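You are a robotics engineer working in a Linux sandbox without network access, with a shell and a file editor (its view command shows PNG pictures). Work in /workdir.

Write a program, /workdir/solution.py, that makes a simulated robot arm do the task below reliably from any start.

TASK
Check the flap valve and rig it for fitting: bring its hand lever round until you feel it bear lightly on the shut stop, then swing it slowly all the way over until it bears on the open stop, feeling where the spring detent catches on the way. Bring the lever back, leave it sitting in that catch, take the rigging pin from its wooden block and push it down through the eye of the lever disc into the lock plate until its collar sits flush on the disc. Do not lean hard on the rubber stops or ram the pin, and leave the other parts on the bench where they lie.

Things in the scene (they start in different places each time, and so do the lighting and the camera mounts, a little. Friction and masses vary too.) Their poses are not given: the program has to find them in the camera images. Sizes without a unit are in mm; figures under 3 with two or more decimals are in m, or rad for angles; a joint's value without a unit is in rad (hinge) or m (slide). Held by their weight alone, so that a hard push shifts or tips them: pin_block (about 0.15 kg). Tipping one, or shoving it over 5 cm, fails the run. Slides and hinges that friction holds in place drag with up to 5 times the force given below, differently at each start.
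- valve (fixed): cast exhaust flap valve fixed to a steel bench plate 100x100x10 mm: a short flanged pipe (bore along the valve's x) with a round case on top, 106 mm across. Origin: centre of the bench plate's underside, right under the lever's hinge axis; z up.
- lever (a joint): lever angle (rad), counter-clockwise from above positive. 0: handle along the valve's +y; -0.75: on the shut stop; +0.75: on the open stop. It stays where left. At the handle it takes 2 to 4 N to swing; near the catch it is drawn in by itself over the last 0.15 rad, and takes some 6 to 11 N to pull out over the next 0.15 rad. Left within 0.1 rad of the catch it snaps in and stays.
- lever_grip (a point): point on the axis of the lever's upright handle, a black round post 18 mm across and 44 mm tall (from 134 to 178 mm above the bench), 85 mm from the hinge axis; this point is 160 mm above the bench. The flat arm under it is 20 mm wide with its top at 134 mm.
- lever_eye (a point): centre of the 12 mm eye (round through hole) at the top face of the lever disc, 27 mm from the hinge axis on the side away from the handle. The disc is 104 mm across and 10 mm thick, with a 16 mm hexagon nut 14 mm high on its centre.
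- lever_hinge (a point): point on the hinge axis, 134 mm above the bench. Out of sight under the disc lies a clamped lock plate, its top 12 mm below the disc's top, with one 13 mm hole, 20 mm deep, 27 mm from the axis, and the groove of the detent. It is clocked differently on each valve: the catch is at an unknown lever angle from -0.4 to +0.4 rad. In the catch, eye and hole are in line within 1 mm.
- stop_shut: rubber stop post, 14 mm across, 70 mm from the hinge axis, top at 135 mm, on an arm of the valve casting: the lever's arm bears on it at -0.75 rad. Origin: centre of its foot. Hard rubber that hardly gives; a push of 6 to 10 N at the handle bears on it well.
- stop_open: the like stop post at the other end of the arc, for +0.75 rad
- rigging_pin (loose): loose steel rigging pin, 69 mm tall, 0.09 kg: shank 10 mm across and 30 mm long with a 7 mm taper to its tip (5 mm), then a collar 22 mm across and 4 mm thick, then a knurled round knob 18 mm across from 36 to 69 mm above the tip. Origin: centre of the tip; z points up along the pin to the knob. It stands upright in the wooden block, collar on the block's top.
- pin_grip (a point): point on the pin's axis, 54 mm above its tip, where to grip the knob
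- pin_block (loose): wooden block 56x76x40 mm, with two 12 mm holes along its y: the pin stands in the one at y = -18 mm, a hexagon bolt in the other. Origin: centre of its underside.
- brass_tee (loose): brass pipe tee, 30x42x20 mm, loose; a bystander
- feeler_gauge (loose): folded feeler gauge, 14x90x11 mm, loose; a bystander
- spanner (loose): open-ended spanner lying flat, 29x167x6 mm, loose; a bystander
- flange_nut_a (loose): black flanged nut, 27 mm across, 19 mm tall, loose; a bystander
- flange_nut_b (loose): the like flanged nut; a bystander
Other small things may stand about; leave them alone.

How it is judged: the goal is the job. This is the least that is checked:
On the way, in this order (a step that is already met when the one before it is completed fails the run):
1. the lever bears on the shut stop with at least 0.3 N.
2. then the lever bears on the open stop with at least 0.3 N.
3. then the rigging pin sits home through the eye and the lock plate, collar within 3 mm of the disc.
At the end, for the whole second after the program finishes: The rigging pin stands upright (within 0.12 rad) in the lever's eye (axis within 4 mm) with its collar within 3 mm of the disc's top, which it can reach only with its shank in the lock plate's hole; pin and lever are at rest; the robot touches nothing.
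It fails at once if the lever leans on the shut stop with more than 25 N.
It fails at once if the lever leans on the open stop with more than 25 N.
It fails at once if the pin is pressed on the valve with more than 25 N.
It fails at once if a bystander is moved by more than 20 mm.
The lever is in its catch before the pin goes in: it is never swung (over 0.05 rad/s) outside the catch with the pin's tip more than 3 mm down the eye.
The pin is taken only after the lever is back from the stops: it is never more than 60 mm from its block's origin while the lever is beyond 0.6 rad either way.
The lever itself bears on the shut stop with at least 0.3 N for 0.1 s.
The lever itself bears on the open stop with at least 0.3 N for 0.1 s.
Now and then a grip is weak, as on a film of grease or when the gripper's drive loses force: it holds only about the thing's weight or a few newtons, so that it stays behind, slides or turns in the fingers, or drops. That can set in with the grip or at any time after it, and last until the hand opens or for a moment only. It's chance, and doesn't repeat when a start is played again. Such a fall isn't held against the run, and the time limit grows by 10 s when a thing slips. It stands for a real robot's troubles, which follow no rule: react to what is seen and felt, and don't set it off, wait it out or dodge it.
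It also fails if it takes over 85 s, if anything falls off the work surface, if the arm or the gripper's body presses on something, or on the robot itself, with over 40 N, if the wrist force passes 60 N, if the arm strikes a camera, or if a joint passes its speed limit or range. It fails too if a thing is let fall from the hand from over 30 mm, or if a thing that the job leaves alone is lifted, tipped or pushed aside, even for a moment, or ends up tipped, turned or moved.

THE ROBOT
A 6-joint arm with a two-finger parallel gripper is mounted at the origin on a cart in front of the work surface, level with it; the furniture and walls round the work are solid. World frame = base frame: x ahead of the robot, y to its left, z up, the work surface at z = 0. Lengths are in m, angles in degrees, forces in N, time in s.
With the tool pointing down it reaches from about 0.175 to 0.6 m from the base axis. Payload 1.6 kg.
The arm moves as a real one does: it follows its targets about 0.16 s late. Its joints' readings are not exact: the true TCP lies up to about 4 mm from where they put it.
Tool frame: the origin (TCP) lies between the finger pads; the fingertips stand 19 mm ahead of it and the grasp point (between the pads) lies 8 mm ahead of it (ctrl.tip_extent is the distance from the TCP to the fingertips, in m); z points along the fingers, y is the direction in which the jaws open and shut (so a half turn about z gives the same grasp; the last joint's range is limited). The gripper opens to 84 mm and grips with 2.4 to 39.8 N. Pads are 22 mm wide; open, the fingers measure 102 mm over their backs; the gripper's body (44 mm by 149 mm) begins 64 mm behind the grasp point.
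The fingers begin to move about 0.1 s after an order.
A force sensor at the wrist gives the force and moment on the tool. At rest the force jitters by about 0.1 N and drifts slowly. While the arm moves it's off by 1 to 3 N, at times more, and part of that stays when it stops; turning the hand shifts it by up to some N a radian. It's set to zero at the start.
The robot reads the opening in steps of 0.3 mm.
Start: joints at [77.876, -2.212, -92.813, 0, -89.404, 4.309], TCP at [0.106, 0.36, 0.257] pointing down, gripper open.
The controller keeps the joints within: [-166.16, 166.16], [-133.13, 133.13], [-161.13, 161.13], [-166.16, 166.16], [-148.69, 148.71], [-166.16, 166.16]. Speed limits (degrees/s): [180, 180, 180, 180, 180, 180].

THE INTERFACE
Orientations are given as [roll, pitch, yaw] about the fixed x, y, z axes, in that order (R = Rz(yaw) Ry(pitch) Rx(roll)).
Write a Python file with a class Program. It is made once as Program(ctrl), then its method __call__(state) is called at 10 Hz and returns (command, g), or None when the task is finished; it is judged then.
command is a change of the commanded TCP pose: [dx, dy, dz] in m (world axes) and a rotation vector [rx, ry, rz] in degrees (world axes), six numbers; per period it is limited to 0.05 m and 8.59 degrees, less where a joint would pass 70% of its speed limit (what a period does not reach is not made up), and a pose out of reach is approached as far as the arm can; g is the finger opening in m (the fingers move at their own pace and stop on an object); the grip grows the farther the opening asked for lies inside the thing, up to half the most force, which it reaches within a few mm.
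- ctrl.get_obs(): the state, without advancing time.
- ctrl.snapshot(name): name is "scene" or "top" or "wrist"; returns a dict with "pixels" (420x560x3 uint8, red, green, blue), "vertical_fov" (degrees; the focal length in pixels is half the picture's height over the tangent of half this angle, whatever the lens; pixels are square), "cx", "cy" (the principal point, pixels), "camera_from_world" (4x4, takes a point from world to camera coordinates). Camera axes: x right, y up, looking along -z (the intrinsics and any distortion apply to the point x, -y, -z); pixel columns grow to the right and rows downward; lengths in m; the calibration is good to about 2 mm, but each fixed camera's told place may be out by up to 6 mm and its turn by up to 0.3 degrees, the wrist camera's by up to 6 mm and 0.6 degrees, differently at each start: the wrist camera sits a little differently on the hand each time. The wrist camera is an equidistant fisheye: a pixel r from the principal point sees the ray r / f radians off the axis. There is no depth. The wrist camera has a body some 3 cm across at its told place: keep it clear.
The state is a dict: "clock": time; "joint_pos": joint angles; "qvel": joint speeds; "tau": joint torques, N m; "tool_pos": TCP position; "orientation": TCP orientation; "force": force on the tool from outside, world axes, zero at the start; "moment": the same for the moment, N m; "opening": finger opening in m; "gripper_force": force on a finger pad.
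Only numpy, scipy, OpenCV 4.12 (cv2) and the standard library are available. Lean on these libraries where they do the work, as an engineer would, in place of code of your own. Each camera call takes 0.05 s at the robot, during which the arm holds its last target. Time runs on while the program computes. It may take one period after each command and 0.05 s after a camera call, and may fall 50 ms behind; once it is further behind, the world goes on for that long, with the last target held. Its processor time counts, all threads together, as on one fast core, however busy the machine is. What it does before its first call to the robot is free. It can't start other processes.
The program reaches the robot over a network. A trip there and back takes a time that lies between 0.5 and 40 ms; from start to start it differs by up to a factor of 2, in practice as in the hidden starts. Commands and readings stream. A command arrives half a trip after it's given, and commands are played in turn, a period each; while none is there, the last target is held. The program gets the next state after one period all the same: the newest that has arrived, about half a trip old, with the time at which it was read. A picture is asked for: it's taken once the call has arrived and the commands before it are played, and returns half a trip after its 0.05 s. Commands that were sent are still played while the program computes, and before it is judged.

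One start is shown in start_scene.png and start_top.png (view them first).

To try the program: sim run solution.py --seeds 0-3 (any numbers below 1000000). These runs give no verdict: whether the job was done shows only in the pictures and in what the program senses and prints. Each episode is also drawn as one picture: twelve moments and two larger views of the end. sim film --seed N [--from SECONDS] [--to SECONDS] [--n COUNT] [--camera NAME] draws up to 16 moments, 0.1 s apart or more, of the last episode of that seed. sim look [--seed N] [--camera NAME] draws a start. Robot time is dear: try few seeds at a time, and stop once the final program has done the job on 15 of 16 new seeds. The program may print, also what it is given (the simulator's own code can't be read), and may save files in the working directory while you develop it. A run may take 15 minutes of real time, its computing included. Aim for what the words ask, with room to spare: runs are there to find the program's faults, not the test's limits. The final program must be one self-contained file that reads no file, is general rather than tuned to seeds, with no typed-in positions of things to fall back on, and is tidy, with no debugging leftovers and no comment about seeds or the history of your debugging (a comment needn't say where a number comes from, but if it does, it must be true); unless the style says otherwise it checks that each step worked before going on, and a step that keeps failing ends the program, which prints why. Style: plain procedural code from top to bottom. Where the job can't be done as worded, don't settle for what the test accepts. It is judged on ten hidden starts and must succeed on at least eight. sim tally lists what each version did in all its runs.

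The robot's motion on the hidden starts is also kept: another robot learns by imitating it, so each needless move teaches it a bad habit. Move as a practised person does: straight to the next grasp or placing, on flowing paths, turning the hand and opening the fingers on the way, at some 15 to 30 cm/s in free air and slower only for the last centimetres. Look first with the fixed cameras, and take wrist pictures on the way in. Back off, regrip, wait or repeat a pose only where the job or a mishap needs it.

View /workdir/start_scene.png

View /workdir/start_top.png

```bash
cd /workdir; ls -la; sim --help; sim run --help; sim look --help; sim film --help; nproc; python3 -c "import cv2,scipy,numpy;print(cv2.__version__,scipy.__version__,numpy.__version__)"
```

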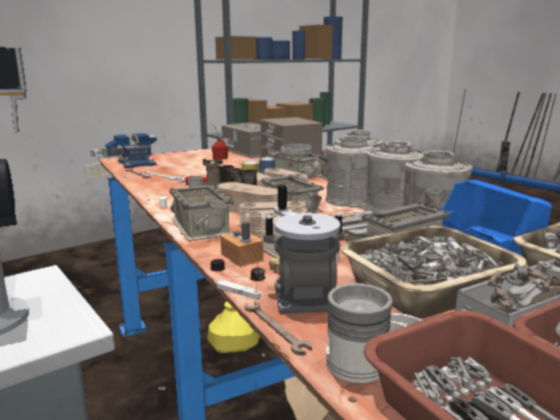

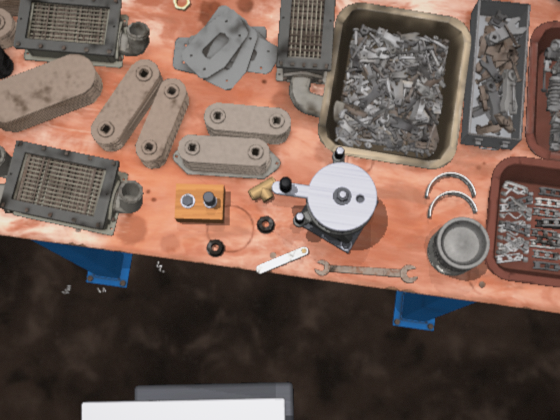

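```text
total 648
drwxr-xr-x  3 agent agent   4096 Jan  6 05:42 .
drwxr-xr-x 23 root  root    4096 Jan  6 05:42 ..
drwxr-xr-x  2 agent agent   4096 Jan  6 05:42 pics
-rw-r--r--  1 agent agent 298151 Jan  1  1970 start_scene.png
-rw-r--r--  1 agent agent 350476 Jan  1  1970 start_top.png
usage: sim [-h] {run,look,film,tally} ...

positional arguments:
  {run,look,film,tally}

options:
  -h, --help            show this help message and exit
usage: sim run [-h] [--seeds SEEDS] [--film] program

positional arguments:
  program

options:
  -h, --help     show this help message and exit
  --seeds SEEDS
  --film
usage: sim look [-h] [--seed SEED] [--camera CAMERA]

options:
  -h, --help       show this help message and exit
  --seed SEED
  --camera CAMERA
usage: sim film [-h] [--seed SEED] [--from START] [--to STOP] [--n N]
                [--camera CAMERA]

options:
  -h, --help       show this help message and exit
  --seed SEED
  --from START
  --to STOP
  --n N
  --camera CAMERA
4
4.12.0 1.16.1 2.3.5
```

```bash
cd /workdir; mkdir -p dev data; cat > dev/cap.py <<'E'
import numpy as np, pickle, os, time
class Program:
    def __init__(s, ctrl):
        s.c=ctrl
    def __call__(s, st):
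        d={n:s.c.snapshot(n) for n in ('scene','top','wrist')}
        d['state']=st
        k=len(os.listdir('/workdir/data'))
        pickle.dump(d,open('/workdir/data/start_%02d.pkl'%k,'wb'))
        np.set_printoptions(precision=4,suppress=True)
        print(k,st, s.c.tip_extent, dir(s.c))
        for n in ('scene','top','wrist'):
            print(n,{a:b for a,b in d[n].items() if a!='pixels'}, np.linalg.inv(d[n]['camera_from_world']))
        return None
E
sim run dev/cap.py --seeds 0; ls data pics; sim look --seed 1 --camera top
```

```text
seed 0: ran (1.48 s)
  peaks (forces smoothed over 0.04 s; joint_speed as a share of its limit): {'wrist_N': 0.07, 'joint_speed': 0.0}
  printed:
    0 {'clock': 0.0, 'joint_pos': array([ 77.8513,  -1.8499, -92.8274,   0.2632, -89.5398,   4.334 ]), 'qvel': array([ 0.198 , -0.029 , -0.0005,  0.1029, -0.0321,  0.0069]), 'tau': array([ 0.0033, -6.4147, 10.2906, -0.4196,  0.0112,  0.0016]), 'tool_pos': array([0.1049, 0.3595, 0.2549]), 'orientation': array([-179.7767,    0.5358,   73.515 ]), 'force': array([0., 0., 0.]), 'moment': array([-0.0001, -0.0008,  0.0005]), 'gripper_force': 0.0, 'opening': 0.08435999999999999} 0.019 ['PlanningError', '__class__', '__delattr__', '__dict__', '__dir__', '__doc__', '__eq__', '__format__', '__ge__', '__getattribute__', '__getstate__', '__gt__', '__hash__', '__init__', '__init_subclass__', '__le__', '__lt__', '__module__', '__ne__', '__new__', '__reduce__', '__reduce_ex__', '__repr__', '__setattr__', '__sizeof__', '__str__', '__subclasshook__', '__weakref__', 'get_obs', 'snapshot', 'tip_extent']
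    scene {'vertical_fov': 45.949284774310065, 'cx': 281.8749428270942, 'cy': 210.14562136081258, 'camera_from_world': array([[ 0.8053, -0.592 , -0.0307, -0.4391],
           [ 0.2095,  0.2358,  0.949 , -0.1569],
           [-0.5546, -0.7707,  0.3139, -0.8077],
           [ 0.    ,  0.    ,  0.    ,  1.    ]])} [[ 0.8053  0.2095 -0.5546 -0.0614]
     [-0.592   0.2358 -0.7707 -0.8455]
     [-0.0307  0.949   0.3139  0.3889]
     [ 0.      0.      0.      1.    ]]
    top {'vertical_fov': 26.52426787006527, 'cx': 285.2969715597992, 'cy': 206.95134333308462, 'camera_from_world': array([[ 0.0026, -1.    ,  0.0023, -0.1489],
           [ 0.9829,  0.003 ,  0.1839, -0.4573],
           [-0.184 ,  0.0018,  0.9829, -1.3472],
           [ 0.    ,  0.    ,  0.    ,  1.    ]])} [[ 0.0026  0.9829 -0.184   0.202 ]
     [-1.      0.003   0.0018 -0.1451]
     [ 0.0023  0.1839  0.9829  1.4087]
     [ 0.      0.      0.      1.    ]]
    wrist {'vertical_fov': 65.70646984690485, 'cx': 282.14243195217676, 'cy': 211.1225631470731, 'camera_from_world': array([[ 0.9587, -0.2842, -0.0032, -0.0221],
           [ 0.27  ,  0.9142, -0.3022, -0.3168],
           [ 0.0888,  0.2889,  0.9532, -0.5048],
           [ 0.    ,  0.    ,  0.    ,  1.    ]])} [[ 0.9587  0.27    0.0888  0.1516]
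     [-0.2842  0.9142  0.2889  0.4292]
     [-0.0032 -0.3022  0.9532  0.3854]
     [ 0.      0.      0.      1.    ]]
1 run
data:
start_00.pkl

pics:
picture: /workdir/pics/look_1.png
```

```bash
cd /workdir; sim run dev/cap.py --seeds 1-7 | grep -E "seed|^ *\[|top|scene" | head -5; cat > dev/v.py <<'E'
import pickle,cv2,numpy as np,glob
fs=sorted(glob.glob('data/start_*.pkl'))
D=[pickle.load(open(f,'rb')) for f in fs]
np.set_printoptions(precision=3,suppress=True)
for n in ('top','scene','wrist'):
    im=[d[n]['pixels'][:,:,::-1] for d in D]
    cv2.imwrite(f'pics/all_{n}.png',np.vstack([np.hstack(im[i:i+3]) if i<6 else np.hstack(im[6:8]+[im[0]*0]) for i in (0,3,6)]))
    for d in D: print(n,d[n]['vertical_fov'],np.linalg.inv(d[n]['camera_from_world'])[:3,2:].T.ravel())
E
python3 dev/v.py
```

View /workdir/pics/all_top.png

View /workdir/pics/all_scene.png

View /workdir/pics/all_wrist.png

```text
seed 1: ran (1.5 s)
    scene {'vertical_fov': 45.949284774310065, 'cx': 281.8749428270942, 'cy': 210.14562136081258, 'camera_from_world': array([[ 0.8031, -0.5958, -0.0029, -0.4553],
           [ 0.1917,  0.2538,  0.9481, -0.1527],
           [-0.5641, -0.762 ,  0.3181, -0.7803],
           [ 0.    ,  0.    ,  0.    ,  1.    ]])} [[ 0.8031  0.1917 -0.5641 -0.0453]
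top 26.52426787006527 [-0.184  0.002  0.983  0.202 -0.145  1.409]
top 26.52426787006527 [-0.16   0.007  0.987  0.202 -0.156  1.404]
top 26.52426787006527 [-0.179 -0.003  0.984  0.188 -0.163  1.433]
top 26.52426787006527 [-0.167 -0.003  0.986  0.203 -0.164  1.428]
top 26.52426787006527 [-0.186  0.009  0.983  0.204 -0.158  1.401]
top 26.52426787006527 [-0.191  0.004  0.982  0.178 -0.157  1.431]
top 26.52426787006527 [-0.176 -0.005  0.984  0.186 -0.176  1.432]
top 26.52426787006527 [-0.168  0.027  0.985  0.203 -0.147  1.401]
scene 45.949284774310065 [-0.555 -0.771  0.314 -0.061 -0.845  0.389]
scene 45.949284774310065 [-0.564 -0.762  0.318 -0.045 -0.827  0.392]
scene 45.949284774310065 [-0.56  -0.762  0.326 -0.066 -0.846  0.398]
scene 45.949284774310065 [-0.546 -0.776  0.316 -0.057 -0.834  0.402]
scene 45.949284774310065 [-0.559 -0.751  0.352 -0.05  -0.823  0.413]
scene 45.949284774310065 [-0.579 -0.761  0.293 -0.055 -0.818  0.39 ]
scene 45.949284774310065 [-0.559 -0.762  0.326 -0.044 -0.818  0.414]
scene 45.949284774310065 [-0.59  -0.755  0.286 -0.075 -0.839  0.386]
wrist 65.70646984690485 [0.089 0.289 0.953 0.152 0.429 0.385]
wrist 65.70646984690485 [0.089 0.289 0.953 0.152 0.429 0.385]
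wrist 65.70646984690485 [0.089 0.289 0.953 0.152 0.429 0.385]
wrist 65.70646984690485 [0.089 0.289 0.953 0.152 0.429 0.385]
wrist 65.70646984690485 [0.089 0.289 0.953 0.152 0.429 0.385]
wrist 65.70646984690485 [0.089 0.289 0.953 0.152 0.429 0.385]
wrist 65.70646984690485 [0.089 0.289 0.953 0.152 0.429 0.385]
wrist 65.70646984690485 [0.089 0.289 0.953 0.152 0.429 0.385]
```

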